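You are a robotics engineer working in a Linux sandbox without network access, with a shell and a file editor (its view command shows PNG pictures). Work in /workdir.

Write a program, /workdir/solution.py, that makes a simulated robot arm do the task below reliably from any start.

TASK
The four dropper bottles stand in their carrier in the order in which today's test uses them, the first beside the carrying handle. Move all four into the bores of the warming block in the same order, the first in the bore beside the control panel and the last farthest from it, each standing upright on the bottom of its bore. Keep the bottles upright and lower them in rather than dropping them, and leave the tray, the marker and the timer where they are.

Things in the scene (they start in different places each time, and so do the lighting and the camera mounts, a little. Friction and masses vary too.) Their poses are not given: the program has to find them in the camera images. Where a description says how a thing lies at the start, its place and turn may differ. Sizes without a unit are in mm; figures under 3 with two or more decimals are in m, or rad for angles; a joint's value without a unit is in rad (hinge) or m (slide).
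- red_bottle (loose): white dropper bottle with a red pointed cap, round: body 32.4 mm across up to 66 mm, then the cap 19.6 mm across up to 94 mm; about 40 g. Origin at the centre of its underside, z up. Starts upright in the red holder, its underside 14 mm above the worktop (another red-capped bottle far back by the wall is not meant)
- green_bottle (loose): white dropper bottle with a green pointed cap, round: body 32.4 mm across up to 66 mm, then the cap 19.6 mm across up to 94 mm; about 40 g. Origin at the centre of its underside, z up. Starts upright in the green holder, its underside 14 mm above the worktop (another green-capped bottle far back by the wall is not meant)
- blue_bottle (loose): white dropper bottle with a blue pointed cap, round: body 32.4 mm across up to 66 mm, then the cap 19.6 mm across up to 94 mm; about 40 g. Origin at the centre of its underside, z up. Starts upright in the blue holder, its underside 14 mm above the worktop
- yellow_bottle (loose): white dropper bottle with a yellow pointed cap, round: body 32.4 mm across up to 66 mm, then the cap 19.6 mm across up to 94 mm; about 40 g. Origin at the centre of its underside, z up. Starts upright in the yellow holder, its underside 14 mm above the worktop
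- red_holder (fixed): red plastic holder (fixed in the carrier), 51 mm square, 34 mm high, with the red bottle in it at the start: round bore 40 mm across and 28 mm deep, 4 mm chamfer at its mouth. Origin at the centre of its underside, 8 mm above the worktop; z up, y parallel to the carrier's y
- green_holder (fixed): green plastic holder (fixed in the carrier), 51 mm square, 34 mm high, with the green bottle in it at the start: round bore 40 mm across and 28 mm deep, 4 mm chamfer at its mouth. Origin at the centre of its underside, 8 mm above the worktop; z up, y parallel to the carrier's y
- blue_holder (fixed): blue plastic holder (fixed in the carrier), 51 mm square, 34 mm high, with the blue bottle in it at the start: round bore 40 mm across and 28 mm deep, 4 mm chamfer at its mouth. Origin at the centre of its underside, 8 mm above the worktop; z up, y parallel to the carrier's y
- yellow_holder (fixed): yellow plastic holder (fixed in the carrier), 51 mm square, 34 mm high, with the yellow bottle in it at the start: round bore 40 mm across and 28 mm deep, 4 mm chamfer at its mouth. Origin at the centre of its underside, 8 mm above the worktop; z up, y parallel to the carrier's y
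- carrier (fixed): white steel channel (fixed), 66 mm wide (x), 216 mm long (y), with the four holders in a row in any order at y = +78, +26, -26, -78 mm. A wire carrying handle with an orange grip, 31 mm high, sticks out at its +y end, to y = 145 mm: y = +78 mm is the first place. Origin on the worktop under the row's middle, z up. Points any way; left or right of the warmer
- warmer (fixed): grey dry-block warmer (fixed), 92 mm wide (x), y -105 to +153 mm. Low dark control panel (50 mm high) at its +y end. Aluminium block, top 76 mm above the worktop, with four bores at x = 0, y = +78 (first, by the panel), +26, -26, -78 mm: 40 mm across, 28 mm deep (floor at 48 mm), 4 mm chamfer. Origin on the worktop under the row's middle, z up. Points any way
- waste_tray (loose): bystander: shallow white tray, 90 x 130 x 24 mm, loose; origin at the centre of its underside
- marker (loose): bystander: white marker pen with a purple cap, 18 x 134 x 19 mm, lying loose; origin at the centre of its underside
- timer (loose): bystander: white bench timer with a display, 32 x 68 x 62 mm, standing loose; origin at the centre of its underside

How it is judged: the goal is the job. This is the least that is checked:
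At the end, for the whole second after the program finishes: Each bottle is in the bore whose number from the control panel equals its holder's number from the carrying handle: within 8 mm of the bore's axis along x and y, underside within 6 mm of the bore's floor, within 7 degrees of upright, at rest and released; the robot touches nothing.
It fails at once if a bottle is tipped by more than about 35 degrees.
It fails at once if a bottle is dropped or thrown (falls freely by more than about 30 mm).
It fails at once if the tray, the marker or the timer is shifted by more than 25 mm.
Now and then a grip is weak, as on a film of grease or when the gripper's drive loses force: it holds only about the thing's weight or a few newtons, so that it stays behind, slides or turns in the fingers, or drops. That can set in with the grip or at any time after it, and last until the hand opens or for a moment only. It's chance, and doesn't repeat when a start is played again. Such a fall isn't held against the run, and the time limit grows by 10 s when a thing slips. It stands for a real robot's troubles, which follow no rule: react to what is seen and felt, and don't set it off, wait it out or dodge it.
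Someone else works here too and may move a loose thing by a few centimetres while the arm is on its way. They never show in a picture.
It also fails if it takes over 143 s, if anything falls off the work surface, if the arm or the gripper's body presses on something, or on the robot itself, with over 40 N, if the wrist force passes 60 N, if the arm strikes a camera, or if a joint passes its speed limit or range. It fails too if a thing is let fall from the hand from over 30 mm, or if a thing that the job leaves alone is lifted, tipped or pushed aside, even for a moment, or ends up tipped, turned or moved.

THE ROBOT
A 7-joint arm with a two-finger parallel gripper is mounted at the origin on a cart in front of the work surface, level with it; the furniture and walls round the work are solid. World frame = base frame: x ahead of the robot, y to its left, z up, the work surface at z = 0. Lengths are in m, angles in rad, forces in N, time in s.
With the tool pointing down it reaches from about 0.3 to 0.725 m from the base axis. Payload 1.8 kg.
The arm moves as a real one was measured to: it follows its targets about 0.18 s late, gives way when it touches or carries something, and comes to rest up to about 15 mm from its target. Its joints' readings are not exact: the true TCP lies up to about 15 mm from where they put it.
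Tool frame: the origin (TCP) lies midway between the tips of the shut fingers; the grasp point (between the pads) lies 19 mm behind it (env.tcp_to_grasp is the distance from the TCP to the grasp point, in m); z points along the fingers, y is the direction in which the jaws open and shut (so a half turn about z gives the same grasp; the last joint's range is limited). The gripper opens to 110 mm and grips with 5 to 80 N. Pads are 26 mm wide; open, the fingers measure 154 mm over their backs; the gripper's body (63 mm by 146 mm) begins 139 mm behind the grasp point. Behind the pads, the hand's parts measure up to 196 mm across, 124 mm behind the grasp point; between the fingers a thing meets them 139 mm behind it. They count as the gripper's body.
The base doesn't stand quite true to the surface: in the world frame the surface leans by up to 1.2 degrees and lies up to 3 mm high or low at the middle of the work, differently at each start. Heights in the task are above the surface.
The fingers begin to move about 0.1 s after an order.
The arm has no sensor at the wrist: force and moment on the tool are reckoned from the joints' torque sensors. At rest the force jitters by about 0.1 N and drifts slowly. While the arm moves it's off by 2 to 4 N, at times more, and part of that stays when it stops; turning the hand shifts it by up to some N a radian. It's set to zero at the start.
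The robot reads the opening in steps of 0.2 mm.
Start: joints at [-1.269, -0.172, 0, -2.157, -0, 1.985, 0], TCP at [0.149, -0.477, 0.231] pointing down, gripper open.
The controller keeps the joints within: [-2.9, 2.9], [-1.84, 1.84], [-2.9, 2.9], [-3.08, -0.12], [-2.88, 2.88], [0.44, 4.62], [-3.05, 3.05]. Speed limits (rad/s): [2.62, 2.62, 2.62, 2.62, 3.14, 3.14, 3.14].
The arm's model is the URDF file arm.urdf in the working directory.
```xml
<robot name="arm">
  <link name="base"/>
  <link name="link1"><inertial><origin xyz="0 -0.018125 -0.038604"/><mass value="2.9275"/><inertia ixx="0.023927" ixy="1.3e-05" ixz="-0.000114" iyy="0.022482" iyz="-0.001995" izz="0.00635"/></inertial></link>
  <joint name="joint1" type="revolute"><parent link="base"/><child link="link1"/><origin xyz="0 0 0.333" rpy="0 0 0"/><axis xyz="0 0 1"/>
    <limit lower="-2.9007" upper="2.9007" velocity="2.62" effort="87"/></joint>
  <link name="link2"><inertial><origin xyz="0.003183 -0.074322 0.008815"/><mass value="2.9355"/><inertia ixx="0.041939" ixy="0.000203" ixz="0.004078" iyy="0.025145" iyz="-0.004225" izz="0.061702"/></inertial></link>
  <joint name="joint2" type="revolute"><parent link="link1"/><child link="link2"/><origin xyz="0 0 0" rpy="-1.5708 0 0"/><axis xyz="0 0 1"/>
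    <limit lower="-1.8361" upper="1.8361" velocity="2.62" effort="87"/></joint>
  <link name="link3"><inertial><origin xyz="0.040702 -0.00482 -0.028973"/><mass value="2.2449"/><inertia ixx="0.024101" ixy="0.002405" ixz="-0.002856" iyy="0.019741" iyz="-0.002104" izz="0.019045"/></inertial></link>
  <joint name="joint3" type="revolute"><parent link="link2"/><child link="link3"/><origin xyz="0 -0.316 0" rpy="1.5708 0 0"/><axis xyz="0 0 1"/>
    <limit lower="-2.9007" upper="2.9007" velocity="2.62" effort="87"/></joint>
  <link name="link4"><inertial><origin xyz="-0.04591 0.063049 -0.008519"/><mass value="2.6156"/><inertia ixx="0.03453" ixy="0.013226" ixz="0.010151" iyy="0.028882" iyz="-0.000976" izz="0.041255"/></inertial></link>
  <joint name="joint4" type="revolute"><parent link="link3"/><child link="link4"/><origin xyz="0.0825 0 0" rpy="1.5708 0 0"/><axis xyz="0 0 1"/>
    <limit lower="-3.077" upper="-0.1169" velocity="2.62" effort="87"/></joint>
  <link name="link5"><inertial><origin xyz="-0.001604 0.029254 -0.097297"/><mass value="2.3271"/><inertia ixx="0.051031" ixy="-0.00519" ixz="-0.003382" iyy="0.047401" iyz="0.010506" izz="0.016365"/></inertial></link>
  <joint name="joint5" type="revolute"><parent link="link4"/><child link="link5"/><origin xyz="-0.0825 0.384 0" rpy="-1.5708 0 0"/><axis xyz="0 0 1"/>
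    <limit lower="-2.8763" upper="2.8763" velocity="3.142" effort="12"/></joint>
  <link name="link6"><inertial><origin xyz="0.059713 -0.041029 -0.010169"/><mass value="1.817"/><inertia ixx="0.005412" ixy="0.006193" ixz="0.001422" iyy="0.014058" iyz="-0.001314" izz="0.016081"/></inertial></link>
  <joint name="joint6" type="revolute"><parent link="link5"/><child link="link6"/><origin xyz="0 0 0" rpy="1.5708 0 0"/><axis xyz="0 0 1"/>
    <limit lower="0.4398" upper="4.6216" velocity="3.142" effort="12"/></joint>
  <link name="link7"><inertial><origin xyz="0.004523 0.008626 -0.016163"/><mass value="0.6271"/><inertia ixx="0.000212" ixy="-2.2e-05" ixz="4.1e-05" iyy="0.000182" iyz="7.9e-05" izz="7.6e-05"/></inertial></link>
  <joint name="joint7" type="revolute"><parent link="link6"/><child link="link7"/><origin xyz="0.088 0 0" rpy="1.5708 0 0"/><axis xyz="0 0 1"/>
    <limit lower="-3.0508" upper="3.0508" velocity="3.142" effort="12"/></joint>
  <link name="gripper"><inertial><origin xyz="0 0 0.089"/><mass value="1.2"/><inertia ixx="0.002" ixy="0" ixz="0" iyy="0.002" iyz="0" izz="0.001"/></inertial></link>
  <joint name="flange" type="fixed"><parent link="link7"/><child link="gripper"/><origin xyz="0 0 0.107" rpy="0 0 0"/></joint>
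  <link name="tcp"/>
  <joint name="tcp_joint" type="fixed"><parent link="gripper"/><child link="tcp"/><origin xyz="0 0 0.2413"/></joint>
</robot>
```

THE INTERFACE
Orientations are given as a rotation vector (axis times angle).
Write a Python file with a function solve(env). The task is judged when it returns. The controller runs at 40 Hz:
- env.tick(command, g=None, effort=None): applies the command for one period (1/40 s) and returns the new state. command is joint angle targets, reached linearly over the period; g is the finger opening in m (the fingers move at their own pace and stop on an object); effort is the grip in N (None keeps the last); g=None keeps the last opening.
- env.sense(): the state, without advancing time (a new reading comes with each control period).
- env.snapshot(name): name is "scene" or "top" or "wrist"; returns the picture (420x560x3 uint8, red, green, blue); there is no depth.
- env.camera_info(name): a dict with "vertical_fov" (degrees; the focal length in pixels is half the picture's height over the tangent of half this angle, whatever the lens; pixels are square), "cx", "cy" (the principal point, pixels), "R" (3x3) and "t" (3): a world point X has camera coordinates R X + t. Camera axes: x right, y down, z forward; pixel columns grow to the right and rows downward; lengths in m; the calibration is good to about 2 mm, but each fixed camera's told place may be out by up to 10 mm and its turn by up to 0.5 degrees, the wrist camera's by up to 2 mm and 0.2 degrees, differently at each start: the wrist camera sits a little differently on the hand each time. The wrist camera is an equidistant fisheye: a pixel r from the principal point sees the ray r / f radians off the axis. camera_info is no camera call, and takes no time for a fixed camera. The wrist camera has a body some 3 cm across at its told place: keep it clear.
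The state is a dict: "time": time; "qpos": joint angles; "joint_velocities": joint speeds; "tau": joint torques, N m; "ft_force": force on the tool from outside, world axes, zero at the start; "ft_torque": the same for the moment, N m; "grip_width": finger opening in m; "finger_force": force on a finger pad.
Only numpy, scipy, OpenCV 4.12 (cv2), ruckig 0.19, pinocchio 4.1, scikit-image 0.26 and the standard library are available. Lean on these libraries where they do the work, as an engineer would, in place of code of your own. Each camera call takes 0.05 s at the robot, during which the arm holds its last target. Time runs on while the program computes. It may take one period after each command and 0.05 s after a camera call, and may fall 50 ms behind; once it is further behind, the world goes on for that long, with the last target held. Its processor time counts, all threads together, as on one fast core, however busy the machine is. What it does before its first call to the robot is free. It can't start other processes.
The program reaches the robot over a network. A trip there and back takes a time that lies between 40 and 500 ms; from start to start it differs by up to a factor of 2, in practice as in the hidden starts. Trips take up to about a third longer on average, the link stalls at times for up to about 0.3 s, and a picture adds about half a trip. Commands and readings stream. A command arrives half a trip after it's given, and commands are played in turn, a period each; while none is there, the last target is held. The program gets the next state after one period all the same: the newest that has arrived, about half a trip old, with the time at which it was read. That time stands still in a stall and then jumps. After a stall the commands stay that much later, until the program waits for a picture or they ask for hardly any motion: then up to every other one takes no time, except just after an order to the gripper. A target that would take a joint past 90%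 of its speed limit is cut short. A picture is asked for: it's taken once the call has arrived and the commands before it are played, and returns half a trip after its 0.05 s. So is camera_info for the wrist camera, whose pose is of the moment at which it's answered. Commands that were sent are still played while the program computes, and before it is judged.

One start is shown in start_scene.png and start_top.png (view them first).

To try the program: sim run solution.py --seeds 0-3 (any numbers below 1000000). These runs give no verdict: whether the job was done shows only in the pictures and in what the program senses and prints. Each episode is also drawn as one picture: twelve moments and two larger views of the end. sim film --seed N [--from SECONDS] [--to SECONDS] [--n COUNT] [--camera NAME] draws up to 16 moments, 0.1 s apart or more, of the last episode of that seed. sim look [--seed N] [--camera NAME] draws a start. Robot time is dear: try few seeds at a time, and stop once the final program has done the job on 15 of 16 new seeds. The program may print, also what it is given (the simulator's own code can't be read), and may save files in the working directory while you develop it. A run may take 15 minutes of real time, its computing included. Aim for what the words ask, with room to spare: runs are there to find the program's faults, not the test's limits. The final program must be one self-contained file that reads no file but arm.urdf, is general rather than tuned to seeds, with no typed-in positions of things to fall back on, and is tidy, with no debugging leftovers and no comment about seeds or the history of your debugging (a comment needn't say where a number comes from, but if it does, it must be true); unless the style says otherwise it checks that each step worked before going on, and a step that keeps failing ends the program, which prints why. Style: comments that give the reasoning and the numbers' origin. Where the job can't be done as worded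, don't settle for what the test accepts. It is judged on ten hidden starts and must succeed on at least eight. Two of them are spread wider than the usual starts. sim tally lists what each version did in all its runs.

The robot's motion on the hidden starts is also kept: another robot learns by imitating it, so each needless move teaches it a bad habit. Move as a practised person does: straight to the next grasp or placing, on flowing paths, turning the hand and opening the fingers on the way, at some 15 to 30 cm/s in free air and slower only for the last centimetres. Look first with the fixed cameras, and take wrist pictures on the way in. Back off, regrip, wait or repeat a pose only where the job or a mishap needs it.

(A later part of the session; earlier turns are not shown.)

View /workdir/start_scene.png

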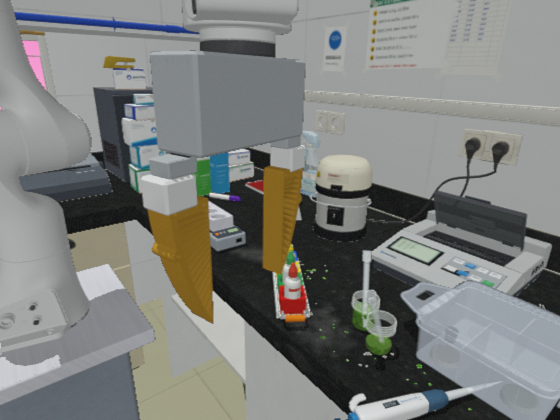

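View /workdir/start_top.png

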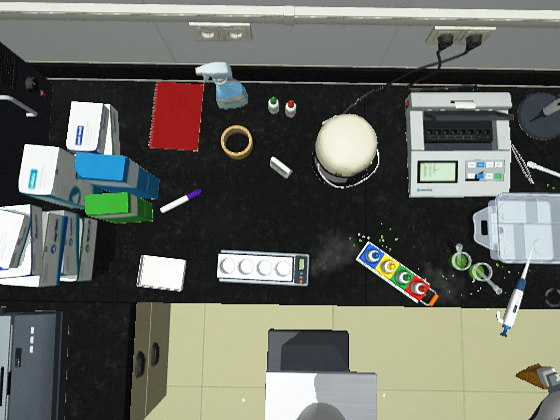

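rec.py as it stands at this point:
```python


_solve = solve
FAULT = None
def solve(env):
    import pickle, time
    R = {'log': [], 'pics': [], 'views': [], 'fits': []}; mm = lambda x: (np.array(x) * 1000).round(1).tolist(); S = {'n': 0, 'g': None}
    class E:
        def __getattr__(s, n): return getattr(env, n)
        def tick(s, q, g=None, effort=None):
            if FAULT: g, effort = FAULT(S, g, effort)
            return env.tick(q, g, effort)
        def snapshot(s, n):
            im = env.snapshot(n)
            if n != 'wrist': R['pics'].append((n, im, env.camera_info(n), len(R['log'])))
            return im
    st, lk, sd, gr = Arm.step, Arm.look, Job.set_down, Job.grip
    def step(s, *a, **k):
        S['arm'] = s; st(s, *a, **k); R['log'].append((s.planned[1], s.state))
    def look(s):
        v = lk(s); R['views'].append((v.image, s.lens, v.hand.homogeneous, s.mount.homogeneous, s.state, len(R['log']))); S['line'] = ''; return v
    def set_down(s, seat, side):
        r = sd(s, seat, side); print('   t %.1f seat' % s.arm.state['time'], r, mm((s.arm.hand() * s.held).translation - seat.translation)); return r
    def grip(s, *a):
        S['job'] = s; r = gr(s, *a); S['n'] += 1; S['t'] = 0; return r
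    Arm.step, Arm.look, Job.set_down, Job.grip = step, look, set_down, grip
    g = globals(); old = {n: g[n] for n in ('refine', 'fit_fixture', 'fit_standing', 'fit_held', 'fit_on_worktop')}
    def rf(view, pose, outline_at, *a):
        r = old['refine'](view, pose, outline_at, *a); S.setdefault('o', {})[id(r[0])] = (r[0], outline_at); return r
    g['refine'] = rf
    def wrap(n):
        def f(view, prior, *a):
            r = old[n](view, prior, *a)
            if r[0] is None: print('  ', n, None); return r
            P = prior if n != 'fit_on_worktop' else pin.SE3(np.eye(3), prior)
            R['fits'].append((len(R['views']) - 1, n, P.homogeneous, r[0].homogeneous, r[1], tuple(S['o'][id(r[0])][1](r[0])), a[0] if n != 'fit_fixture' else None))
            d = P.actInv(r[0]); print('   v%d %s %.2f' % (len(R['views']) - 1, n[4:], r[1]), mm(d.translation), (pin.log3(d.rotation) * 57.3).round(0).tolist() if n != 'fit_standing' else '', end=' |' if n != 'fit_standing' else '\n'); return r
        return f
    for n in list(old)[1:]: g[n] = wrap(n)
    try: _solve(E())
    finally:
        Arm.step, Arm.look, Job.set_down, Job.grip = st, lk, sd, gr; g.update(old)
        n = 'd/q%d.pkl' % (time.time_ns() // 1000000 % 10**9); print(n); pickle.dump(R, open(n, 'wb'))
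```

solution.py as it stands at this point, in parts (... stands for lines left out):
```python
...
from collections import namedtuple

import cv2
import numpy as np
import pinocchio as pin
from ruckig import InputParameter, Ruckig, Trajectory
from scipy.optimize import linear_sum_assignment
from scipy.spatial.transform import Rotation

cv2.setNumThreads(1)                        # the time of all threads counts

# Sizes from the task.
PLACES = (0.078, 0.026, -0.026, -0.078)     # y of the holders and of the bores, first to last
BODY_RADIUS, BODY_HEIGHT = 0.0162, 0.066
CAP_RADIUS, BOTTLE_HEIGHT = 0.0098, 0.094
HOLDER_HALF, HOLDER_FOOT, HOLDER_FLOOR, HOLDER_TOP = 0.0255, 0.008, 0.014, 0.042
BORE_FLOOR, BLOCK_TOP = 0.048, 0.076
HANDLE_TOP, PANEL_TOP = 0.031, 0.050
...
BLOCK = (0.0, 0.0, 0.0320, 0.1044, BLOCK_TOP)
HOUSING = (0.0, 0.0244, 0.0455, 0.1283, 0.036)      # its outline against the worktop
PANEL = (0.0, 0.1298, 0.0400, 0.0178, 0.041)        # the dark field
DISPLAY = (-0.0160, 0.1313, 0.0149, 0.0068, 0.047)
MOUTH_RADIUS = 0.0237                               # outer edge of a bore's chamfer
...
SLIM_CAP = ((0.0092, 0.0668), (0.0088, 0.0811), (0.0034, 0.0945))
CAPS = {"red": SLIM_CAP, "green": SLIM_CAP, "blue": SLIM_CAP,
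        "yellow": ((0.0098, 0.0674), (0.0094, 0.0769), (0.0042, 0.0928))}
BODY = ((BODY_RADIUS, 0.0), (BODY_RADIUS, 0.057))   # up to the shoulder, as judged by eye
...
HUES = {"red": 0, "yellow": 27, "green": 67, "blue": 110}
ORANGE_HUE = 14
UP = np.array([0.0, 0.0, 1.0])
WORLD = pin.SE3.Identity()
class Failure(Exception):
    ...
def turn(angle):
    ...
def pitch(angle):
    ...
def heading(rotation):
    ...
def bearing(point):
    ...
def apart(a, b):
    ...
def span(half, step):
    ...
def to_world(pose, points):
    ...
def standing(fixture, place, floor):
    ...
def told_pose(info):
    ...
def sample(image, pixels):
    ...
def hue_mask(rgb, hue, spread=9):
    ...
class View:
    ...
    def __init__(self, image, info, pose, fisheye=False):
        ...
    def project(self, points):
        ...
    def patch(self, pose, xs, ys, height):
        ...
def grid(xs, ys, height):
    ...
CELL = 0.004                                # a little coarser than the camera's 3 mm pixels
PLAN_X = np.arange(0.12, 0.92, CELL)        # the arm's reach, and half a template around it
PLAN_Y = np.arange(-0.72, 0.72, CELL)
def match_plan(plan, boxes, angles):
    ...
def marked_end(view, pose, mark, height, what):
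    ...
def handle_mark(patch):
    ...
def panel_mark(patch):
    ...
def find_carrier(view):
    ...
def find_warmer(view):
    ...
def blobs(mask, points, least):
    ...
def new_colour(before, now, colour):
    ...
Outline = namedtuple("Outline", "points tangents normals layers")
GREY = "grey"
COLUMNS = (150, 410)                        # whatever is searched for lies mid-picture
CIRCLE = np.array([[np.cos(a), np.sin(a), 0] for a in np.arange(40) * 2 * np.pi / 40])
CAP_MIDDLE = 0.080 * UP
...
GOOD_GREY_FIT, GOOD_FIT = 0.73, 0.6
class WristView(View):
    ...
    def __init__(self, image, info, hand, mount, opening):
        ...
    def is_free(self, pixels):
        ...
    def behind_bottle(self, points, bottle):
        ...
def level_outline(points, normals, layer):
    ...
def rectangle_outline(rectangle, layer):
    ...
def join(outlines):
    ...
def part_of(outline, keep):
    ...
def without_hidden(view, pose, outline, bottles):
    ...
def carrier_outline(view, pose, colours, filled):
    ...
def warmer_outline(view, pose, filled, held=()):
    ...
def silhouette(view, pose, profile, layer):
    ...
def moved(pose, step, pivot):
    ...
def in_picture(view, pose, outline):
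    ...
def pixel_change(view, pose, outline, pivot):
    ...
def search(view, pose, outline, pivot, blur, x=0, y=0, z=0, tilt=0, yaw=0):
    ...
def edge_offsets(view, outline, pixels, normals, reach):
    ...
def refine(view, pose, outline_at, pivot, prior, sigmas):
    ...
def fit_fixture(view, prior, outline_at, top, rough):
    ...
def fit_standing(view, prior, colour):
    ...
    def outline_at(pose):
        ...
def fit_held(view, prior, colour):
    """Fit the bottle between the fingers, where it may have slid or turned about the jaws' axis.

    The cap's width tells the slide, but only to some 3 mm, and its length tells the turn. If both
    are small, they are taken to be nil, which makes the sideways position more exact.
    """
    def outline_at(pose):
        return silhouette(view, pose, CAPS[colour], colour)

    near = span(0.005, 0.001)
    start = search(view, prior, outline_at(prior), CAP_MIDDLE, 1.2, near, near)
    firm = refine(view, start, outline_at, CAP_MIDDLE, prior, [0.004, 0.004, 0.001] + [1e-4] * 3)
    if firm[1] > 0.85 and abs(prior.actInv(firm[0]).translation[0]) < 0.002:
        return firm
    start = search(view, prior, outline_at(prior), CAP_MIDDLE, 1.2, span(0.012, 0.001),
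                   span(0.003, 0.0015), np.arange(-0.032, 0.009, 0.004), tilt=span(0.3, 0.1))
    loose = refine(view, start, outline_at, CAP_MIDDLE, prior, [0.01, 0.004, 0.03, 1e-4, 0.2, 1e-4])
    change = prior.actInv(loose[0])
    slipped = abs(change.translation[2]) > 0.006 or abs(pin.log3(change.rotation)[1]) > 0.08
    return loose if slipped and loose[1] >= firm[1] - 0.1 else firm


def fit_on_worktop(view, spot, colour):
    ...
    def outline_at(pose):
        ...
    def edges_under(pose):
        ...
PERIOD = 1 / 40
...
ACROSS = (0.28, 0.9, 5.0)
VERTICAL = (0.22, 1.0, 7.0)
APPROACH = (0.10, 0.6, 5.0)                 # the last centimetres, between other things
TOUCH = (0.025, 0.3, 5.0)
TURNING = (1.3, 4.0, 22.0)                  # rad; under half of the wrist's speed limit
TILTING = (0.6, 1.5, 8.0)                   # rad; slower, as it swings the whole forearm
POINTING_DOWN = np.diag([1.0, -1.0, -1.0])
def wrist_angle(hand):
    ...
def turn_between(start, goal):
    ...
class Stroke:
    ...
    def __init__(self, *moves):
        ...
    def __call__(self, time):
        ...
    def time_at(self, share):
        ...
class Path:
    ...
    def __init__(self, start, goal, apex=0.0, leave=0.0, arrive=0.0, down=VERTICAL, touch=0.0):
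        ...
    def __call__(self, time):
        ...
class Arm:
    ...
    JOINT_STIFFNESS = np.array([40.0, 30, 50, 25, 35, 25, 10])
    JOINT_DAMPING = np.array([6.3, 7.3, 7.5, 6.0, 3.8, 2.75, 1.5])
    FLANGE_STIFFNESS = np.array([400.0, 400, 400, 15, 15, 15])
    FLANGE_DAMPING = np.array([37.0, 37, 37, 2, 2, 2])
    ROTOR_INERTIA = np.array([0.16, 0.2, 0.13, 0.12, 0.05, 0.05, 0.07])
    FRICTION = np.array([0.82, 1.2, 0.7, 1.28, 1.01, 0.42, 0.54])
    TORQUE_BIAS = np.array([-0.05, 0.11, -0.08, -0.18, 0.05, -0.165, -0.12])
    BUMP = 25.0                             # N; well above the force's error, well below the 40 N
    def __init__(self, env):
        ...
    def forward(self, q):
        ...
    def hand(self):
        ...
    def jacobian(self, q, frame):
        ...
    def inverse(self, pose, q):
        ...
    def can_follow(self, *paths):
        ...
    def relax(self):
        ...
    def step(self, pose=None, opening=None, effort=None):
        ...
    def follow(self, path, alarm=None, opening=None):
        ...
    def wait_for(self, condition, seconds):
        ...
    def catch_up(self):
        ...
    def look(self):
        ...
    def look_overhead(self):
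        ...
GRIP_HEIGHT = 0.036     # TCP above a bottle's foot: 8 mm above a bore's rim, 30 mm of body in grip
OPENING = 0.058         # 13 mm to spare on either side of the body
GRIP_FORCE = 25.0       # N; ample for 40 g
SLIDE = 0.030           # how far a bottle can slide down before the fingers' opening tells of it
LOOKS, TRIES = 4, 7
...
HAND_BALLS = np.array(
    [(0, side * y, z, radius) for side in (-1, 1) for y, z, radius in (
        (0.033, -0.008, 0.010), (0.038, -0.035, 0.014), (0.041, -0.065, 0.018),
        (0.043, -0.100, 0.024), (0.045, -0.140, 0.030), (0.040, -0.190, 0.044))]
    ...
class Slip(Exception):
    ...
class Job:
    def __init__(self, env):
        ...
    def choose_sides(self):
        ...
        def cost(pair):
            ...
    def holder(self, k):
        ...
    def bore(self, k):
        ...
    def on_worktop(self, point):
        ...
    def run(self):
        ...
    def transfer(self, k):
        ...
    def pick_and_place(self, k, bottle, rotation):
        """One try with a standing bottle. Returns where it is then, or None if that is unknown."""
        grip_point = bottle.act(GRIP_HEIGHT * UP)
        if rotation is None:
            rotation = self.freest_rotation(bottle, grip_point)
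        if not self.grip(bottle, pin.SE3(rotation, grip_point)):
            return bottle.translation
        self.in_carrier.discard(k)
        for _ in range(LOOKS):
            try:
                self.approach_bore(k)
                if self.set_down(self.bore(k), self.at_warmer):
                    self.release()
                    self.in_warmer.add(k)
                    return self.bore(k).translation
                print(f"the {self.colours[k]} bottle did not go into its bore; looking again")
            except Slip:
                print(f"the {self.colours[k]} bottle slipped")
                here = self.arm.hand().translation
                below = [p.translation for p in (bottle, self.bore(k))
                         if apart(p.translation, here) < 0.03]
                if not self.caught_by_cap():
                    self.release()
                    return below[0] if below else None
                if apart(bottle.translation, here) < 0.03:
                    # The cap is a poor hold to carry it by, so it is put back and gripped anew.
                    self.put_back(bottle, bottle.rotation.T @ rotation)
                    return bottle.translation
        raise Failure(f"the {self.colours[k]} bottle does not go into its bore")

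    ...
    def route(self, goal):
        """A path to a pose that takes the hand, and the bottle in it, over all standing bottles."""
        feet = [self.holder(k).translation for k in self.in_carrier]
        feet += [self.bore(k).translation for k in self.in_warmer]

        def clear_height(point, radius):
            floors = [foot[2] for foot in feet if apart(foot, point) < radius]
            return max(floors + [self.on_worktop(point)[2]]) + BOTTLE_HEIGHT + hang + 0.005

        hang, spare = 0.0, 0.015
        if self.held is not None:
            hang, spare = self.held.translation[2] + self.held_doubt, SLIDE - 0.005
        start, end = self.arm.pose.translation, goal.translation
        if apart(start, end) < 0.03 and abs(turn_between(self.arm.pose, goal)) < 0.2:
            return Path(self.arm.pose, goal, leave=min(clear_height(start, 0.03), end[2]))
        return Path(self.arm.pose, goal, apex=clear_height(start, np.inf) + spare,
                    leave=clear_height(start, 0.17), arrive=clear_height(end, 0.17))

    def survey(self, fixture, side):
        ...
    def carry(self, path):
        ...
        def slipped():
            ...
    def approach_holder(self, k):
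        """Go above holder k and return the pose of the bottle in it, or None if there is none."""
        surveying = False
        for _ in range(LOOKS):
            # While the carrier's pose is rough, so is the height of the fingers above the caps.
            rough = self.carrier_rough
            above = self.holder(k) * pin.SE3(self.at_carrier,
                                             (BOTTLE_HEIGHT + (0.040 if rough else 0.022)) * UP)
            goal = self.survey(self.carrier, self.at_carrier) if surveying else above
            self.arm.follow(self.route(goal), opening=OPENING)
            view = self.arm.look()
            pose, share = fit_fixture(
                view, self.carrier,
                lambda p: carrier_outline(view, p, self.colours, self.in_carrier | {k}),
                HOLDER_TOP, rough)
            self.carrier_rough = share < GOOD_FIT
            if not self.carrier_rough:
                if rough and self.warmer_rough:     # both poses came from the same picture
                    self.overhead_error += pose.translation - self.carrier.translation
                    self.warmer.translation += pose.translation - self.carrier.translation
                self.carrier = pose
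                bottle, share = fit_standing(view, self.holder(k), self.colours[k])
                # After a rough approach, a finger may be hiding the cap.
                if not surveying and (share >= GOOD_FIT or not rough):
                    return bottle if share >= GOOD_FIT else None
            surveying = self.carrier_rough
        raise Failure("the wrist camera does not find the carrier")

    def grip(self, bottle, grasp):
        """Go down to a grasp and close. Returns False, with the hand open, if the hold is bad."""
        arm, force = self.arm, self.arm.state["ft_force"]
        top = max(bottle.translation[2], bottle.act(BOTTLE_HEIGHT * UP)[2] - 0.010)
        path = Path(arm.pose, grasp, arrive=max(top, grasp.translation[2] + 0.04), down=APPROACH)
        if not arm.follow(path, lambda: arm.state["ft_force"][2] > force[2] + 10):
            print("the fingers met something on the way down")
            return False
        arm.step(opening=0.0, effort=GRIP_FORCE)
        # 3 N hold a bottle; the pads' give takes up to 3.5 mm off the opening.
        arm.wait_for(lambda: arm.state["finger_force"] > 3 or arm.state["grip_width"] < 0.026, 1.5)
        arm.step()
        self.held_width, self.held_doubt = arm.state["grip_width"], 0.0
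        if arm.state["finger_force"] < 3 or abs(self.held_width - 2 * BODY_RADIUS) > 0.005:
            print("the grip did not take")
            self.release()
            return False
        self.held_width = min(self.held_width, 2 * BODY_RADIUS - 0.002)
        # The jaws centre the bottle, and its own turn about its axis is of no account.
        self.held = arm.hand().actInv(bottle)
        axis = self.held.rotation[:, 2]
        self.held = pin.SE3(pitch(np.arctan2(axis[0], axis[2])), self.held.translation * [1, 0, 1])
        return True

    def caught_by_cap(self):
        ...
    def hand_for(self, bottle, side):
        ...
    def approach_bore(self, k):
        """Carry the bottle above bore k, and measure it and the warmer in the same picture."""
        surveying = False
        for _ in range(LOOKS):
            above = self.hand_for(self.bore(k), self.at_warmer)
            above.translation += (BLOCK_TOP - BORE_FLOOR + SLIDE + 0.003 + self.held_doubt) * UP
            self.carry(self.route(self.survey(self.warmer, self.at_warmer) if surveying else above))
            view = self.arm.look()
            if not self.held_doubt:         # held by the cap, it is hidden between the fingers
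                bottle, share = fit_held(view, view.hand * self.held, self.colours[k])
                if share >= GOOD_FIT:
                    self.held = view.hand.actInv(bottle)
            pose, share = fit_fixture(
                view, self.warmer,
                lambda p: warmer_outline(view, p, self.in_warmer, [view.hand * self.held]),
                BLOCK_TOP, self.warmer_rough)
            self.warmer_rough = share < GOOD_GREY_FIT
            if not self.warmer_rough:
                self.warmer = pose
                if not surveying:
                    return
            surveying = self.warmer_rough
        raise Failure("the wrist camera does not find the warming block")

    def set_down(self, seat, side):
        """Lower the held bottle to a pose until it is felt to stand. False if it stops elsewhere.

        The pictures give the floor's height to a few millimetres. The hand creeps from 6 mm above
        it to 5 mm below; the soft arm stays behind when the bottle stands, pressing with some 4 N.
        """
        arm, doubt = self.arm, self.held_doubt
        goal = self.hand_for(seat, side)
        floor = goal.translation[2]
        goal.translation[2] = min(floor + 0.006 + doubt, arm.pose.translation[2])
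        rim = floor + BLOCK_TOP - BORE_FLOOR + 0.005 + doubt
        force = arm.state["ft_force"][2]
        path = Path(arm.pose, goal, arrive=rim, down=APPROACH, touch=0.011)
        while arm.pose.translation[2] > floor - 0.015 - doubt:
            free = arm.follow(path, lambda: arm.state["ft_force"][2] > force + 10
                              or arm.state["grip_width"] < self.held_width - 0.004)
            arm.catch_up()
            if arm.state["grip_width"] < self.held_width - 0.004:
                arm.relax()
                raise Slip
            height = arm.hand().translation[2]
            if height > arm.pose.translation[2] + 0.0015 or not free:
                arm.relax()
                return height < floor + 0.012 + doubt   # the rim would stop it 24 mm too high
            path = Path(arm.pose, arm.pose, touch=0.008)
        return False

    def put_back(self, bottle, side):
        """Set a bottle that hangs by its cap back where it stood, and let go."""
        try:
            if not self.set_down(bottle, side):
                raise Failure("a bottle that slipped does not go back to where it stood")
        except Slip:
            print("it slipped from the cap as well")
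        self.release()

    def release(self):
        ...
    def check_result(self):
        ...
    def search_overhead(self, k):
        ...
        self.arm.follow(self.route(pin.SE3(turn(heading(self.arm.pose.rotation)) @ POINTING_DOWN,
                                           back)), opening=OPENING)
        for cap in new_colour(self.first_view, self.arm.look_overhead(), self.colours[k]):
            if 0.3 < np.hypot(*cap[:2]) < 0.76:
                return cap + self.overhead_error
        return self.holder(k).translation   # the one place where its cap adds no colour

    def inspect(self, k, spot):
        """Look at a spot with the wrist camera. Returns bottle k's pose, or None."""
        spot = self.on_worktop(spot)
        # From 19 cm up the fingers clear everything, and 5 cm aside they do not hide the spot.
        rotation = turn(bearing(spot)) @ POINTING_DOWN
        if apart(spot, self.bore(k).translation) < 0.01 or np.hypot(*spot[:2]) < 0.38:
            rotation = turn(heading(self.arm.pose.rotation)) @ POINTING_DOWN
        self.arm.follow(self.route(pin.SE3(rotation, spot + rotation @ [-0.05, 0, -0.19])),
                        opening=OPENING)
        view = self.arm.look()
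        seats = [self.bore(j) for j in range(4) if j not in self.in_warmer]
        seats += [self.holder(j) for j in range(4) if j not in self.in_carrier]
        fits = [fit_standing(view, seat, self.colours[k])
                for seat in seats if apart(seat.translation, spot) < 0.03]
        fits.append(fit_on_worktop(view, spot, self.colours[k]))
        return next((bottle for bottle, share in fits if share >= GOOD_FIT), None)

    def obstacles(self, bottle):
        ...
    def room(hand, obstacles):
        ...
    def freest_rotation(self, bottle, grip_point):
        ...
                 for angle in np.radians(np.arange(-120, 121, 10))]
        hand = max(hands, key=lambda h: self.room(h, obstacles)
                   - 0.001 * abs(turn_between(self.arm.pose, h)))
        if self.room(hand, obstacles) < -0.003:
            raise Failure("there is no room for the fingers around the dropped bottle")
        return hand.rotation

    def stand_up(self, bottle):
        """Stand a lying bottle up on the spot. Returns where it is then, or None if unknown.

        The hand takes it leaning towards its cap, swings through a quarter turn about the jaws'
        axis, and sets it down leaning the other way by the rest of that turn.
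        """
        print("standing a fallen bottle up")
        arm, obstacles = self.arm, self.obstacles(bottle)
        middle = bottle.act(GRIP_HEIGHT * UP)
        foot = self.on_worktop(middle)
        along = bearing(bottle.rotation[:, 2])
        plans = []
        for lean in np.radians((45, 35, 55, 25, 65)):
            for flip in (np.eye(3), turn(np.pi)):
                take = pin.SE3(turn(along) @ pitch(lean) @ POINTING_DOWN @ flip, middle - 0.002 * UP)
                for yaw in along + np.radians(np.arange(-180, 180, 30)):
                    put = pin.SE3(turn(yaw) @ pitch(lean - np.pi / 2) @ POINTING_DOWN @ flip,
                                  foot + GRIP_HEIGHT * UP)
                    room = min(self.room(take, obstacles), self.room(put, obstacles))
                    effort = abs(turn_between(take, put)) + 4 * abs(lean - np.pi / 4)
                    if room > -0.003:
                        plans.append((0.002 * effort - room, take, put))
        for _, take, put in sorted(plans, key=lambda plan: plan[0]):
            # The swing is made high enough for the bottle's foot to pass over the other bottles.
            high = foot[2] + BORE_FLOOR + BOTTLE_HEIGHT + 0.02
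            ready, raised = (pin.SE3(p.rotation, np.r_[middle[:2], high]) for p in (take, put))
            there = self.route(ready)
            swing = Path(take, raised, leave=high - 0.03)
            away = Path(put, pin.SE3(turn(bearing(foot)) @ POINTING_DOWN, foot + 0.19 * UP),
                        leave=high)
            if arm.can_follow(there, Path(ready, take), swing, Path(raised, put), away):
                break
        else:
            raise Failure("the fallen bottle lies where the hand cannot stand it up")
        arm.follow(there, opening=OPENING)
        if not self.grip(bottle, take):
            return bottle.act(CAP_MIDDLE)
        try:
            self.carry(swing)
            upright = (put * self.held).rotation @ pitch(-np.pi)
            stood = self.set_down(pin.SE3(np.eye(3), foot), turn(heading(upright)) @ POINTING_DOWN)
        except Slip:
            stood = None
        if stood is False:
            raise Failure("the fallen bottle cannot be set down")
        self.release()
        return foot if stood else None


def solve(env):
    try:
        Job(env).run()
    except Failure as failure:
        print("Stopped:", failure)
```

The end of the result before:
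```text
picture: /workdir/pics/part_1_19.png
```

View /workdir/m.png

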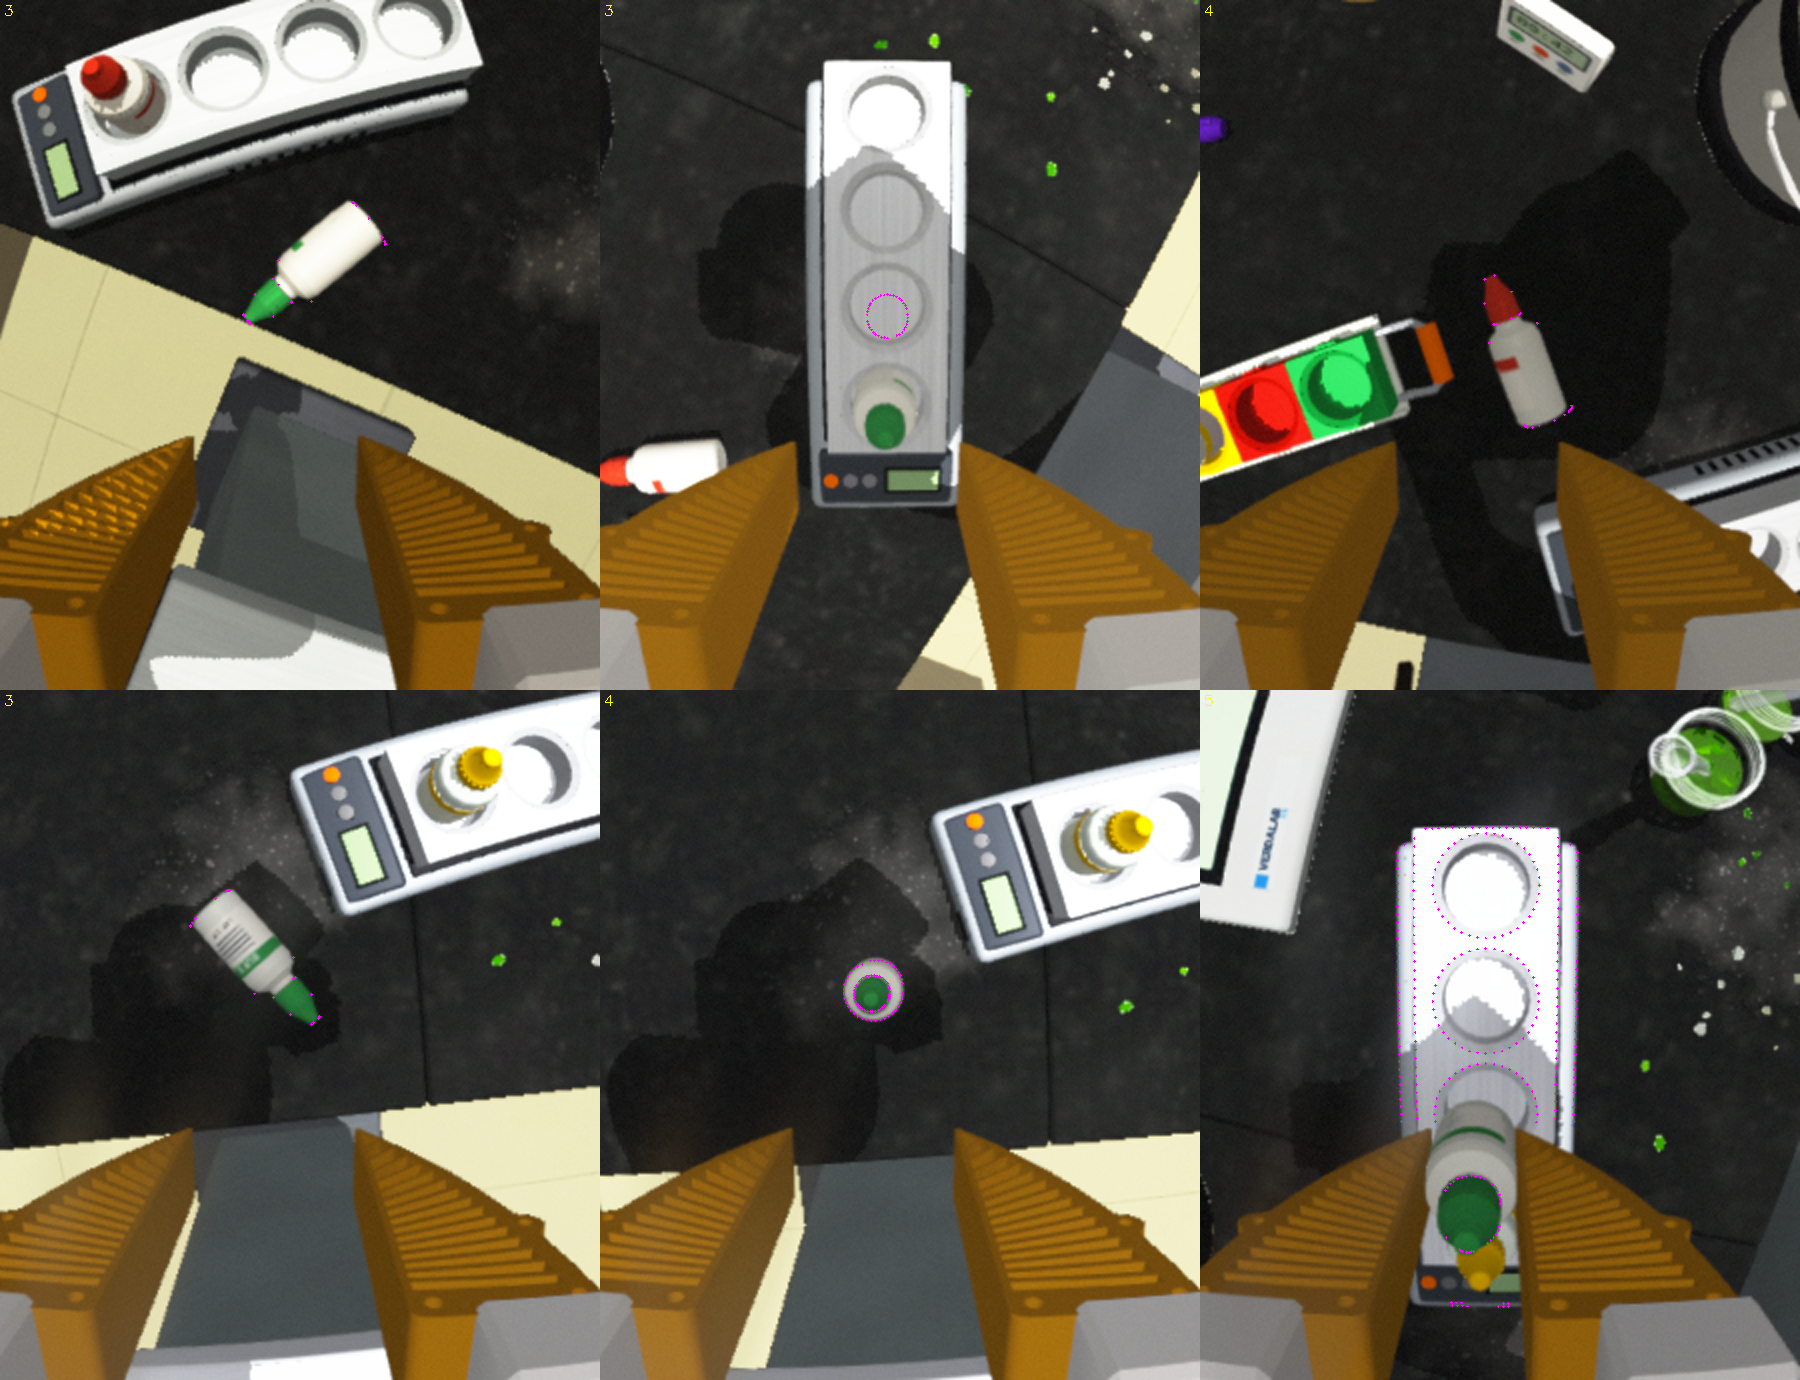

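```bash
cd /workdir; python - <<'E'
s=open('solution.py').read()
def rep(a,b):
    global s
    assert s.count(a)==1,a
    s=s.replace(a,b)
rep("    return loose if slipped and loose[1] >= firm[1] - 0.1 else firm","    return loose if loose[1] > firm[1] + (-0.1 if slipped else 0.1) else firm")
rep("def set_down(self, seat, side):","def set_down(self, seated):")
rep('"""Lower the held bottle to a pose until it is felt to stand. False if it stops elsewhere.','"""Lower the hand to a pose until the bottle is felt to stand. False if it stops elsewhere.')
rep("        goal = self.hand_for(seat, side)\n        floor = goal.translation[2]\n","        goal, floor = seated.copy(), seated.translation[2]\n")
rep("self.set_down(self.bore(k), self.at_warmer)","self.set_down(self.hand_for(self.bore(k), self.at_warmer))")
rep("self.set_down(bottle, side)","self.set_down(self.hand_for(bottle, side))")
rep("from scipy.spatial.transform","from scipy.spatial import cKDTree\nfrom scipy.spatial.transform")
a=s.index('    def stand_up(');b=s.index('def solve(env)')
s=s[:a]+'''    def roomy_spot(self, near, obstacles):
        """A free point of the worktop near a given one, at a reach where the hand can lean."""
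        spots = np.array([turn(bearing(near) + angle) @ [reach, 0, 0]
                          for angle in span(0.4, 0.04) for reach in np.arange(0.42, 0.57, 0.02)])
        room = np.minimum(cKDTree(obstacles[:, :2]).query(spots[:, :2])[0], 0.10)
        detour = np.linalg.norm((spots - near)[:, :2], axis=1)
        return self.on_worktop(spots[np.argmax(room - 0.1 * detour)])

    def ways_to_right(self, bottle):
        """Pairs of hand poses (take, put) for a lying bottle that have room, the best first.

        The hand takes it leaning towards its cap, swings through a quarter turn about the jaws'
        axis, and stands it up leaning the other way by the rest of that turn. Where the arm cannot
        lean so, the bottle is taken from above and laid down across the line of reach, where it can.
        """
        def hand(point, yaw, lean, flip):
            return pin.SE3(turn(yaw) @ pitch(lean) @ POINTING_DOWN @ turn(flip), point)

        obstacles = self.obstacles(bottle)
        middle = bottle.act(GRIP_HEIGHT * UP) - 0.002 * UP      # the pads reach just past its axis
        spot, along = self.roomy_spot(middle, obstacles), bearing(bottle.rotation[:, 2])
        ways = []
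        for flip in (0, np.pi):
            for lean in np.radians((45, 35, 55, 25)):
                take = hand(middle, along, lean, flip)
                for yaw in along + np.radians(np.arange(0, 360, 30)):
                    put = hand(spot + GRIP_HEIGHT * UP, yaw, lean - np.pi / 2, flip)
                    ways.append((4 * abs(lean - np.pi / 4), take, put, put))
            for yaw in bearing(spot) + np.radians((-110, -90, -70, 70, 90, 110)):
                laid = spot + (BODY_RADIUS - 0.002) * UP
                ways.append((20, hand(middle, along, 0, flip), hand(laid, yaw, 0, flip),
                             hand(laid, yaw, np.pi / 4, flip)))
        ranked = []
        for penalty, take, put, later in ways:
            room = min(self.room(pose, obstacles) for pose in (take, put, later))
            if room > -0.003:
                ranked.append((penalty + abs(turn_between(take, put)) - 500 * room, take, put))
        return [way[1:] for way in sorted(ranked, key=lambda way: way[0])]

    def stand_up(self, bottle):
        """Stand a lying bottle up, or lay it ready for that. Returns where it is then, or None."""
        print("righting a fallen bottle")
        arm = self.arm
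        # The swing is made high enough for the bottle's foot to pass over the other bottles.
        high = self.bore(0).translation[2] + BOTTLE_HEIGHT + GRIP_HEIGHT + 0.01
        for take, put in self.ways_to_right(bottle):
            ready, raised = (pin.SE3(p.rotation, np.r_[p.translation[:2], high])
                             for p in (take, put))
            there, swing = self.route(ready), Path(take, raised, leave=high - 0.03)
            away = Path(put, self.lookout(put.translation), leave=high - 0.03)
            if arm.can_follow(there, Path(ready, take), swing, Path(raised, put), away):
                break
        else:
            raise Failure("the fallen bottle lies where the hand cannot right it")
        arm.follow(there, opening=OPENING)
        if not self.grip(bottle, take):
            return bottle.act(CAP_MIDDLE)
        try:
            self.carry(swing)
            if not self.set_down(put):
                raise Failure("the fallen bottle cannot be set down")
            spot = (put * self.held).act(CAP_MIDDLE)
        except Slip:
            spot = None
        self.release()
        return spot


'''+s[b:]
a=s.index('    def inspect(');b=s.index('        view = self.arm.look()\n        seats')
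s=s[:a]+'''    def lookout(self, spot):
        """A pose from which to see a spot: the fingers clear everything and do not hide it."""
        rotation = turn(bearing(spot)) @ POINTING_DOWN
        return pin.SE3(rotation, self.on_worktop(spot) + rotation @ [-0.03, 0, -0.19])

    def inspect(self, k, spot):
        """Look at a spot with the wrist camera. Returns bottle k's pose, or None."""
        spot = self.on_worktop(spot)
        self.arm.follow(self.route(self.lookout(spot)), opening=OPENING)
'''+s[b:]
rep('''        self.held = pin.SE3(pitch(np.arctan2(axis[0], axis[2])), self.held.translation * [1, 0, 1])''','''        self.held = pin.SE3(pitch(np.arctan2(axis[0], axis[2])), self.held.translation * [1, 0, 1])''')
rep("abs(turn_between(self.arm.pose, goal)) < 0.2:","swing < 0.2:")
rep("        if apart(start, end) < 0.03","        swing = np.linalg.norm(pin.log3(goal.rotation @ self.arm.pose.rotation.T))\n        if apart(start, end) < 0.03")
open('solution.py','w').write(s)
s=open('rec.py').read()
s=s.replace("def set_down(s, seat, side):","def set_down(s, seat):").replace("sd(s, seat, side)","sd(s, seat)").replace("(s.arm.hand() * s.held).translation","s.arm.hand().translation")
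open('rec.py','w').write(s)
E
cat solution.py rec.py f_drop.py > dev.py; sim run dev.py --seeds 17-18 | grep -v "standing [01]"; sim run dev.py --seeds 20-21
```

View /workdir/pics/part_1_19.png

```text
seed 17: ran (46.57 s, 3.02 s of it while the program computed)
  peaks (forces smoothed over 0.04 s; joint_speed as a share of its limit): {'wrist_N': 6.13, 'joint_speed': 0.43}
  printed:
       v1 held 0.94 [-0.7, -0.9, -0.4] [-0.0, -0.0, 0.0] |   v1 fixture 1.00 [7.6, 8.1, 3.9] [-0.0, -2.0, -0.0] |   t 8.8 seat True [1.7, -0.7, 0.9]
    the green bottle slipped
       v3 on_worktop 0.61 [66.6, -21.2, 13.4] [-114.0, 24.0, 114.0] |righting a fallen bottle
       t 30.3 seat True [0.7, -0.4, -6.5]
       v4 on_worktop 0.72 [30.7, -73.5, 13.6] [-84.0, 58.0, 84.0] |righting a fallen bottle
       t 45.2 seat False [9.8, 4.3, 28.2]
    Stopped: the fallen bottle cannot be set down
    d/q221252934.pkl
seed 18: ran (23.04 s, 1.35 s of it while the program computed)
  peaks (forces smoothed over 0.04 s; joint_speed as a share of its limit): {'wrist_N': 5.05, 'joint_speed': 0.41}
  printed:
       v1 held 0.97 [0.7, 0.2, 0.9] [-0.0, 0.0, -0.0] |   v1 fixture 0.96 [-2.8, -9.2, 0.7] [-1.0, -2.0, 0.0] |   t 9.3 seat True [0.0, -1.1, -0.7]
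    the red bottle slipped
       fit_on_worktop None
       v4 on_worktop 0.65 [-54.9, -62.1, 13.5] [-34.0, 85.0, 34.0] |righting a fallen bottle
    Stopped: the fallen bottle lies where the hand cannot right it
    d/q221186857.pkl
seed 17 drawn, picture: /workdir/pics/film_29_17.png
seed 18 drawn, picture: /workdir/pics/film_29_18.png
2 run
seed 20: ran (25.15 s, 1.81 s of it while the program computed)
  peaks (forces smoothed over 0.04 s; joint_speed as a share of its limit): {'wrist_N': 4.91, 'joint_speed': 0.39}
  printed:
       v0 fixture 0.99 [18.3, 4.5, 7.7] [-1.0, -0.0, -1.0] |   v0 standing 0.96 [-1.3, -0.1, -0.1] 
       v1 held 0.97 [-0.3, -0.2, -0.8] [-0.0, -0.0, 0.0] |   v1 fixture 0.95 [8.4, 7.9, -0.0] [1.0, 1.0, -0.0] |   t 11.1 seat True [0.1, -0.4, 0.7]
       v2 fixture 0.97 [-0.2, -0.9, -0.6] [-0.0, -0.0, -0.0] |   v2 standing 1.00 [-1.3, 0.3, -0.1] 
    the red bottle slipped
       v3 on_worktop 0.64 [59.7, 29.9, 12.9] [114.0, 24.0, -114.0] |righting a fallen bottle
    Stopped: the fallen bottle lies where the hand cannot right it
    d/q221336241.pkl
seed 21: ran (20.65 s, 1.56 s of it while the program computed)
  peaks (forces smoothed over 0.04 s; joint_speed as a share of its limit): {'wrist_N': 4.38, 'joint_speed': 0.38}
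  printed:
       v0 fixture 0.96 [9.9, 9.6, 9.5] [0.0, -0.0, -1.0] |   v0 standing 1.00 [-0.5, -0.4, -0.1] 
       v1 held 1.00 [0.2, -0.6, 0.8] [-0.0, 0.0, -0.0] |   v1 fixture 0.95 [-5.4, 6.1, -1.4] [0.0, -0.0, 0.0] |   t 8.3 seat True [0.1, -0.6, -1.6]
       v2 fixture 0.98 [-1.1, 0.2, 1.5] [-0.0, -0.0, 0.0] |   v2 standing 1.00 [-0.2, -0.5, -0.1] 
    the blue bottle slipped
       v3 on_worktop 0.72 [-52.7, 49.3, 16.5] [35.0, 85.0, -35.0] |righting a fallen bottle
    Stopped: the fallen bottle lies where the hand cannot right it
    d/q221333020.pkl
seed 20 drawn, picture: /workdir/pics/film_31_20.png
seed 21 drawn, picture: /workdir/pics/film_31_21.png
2 run
```

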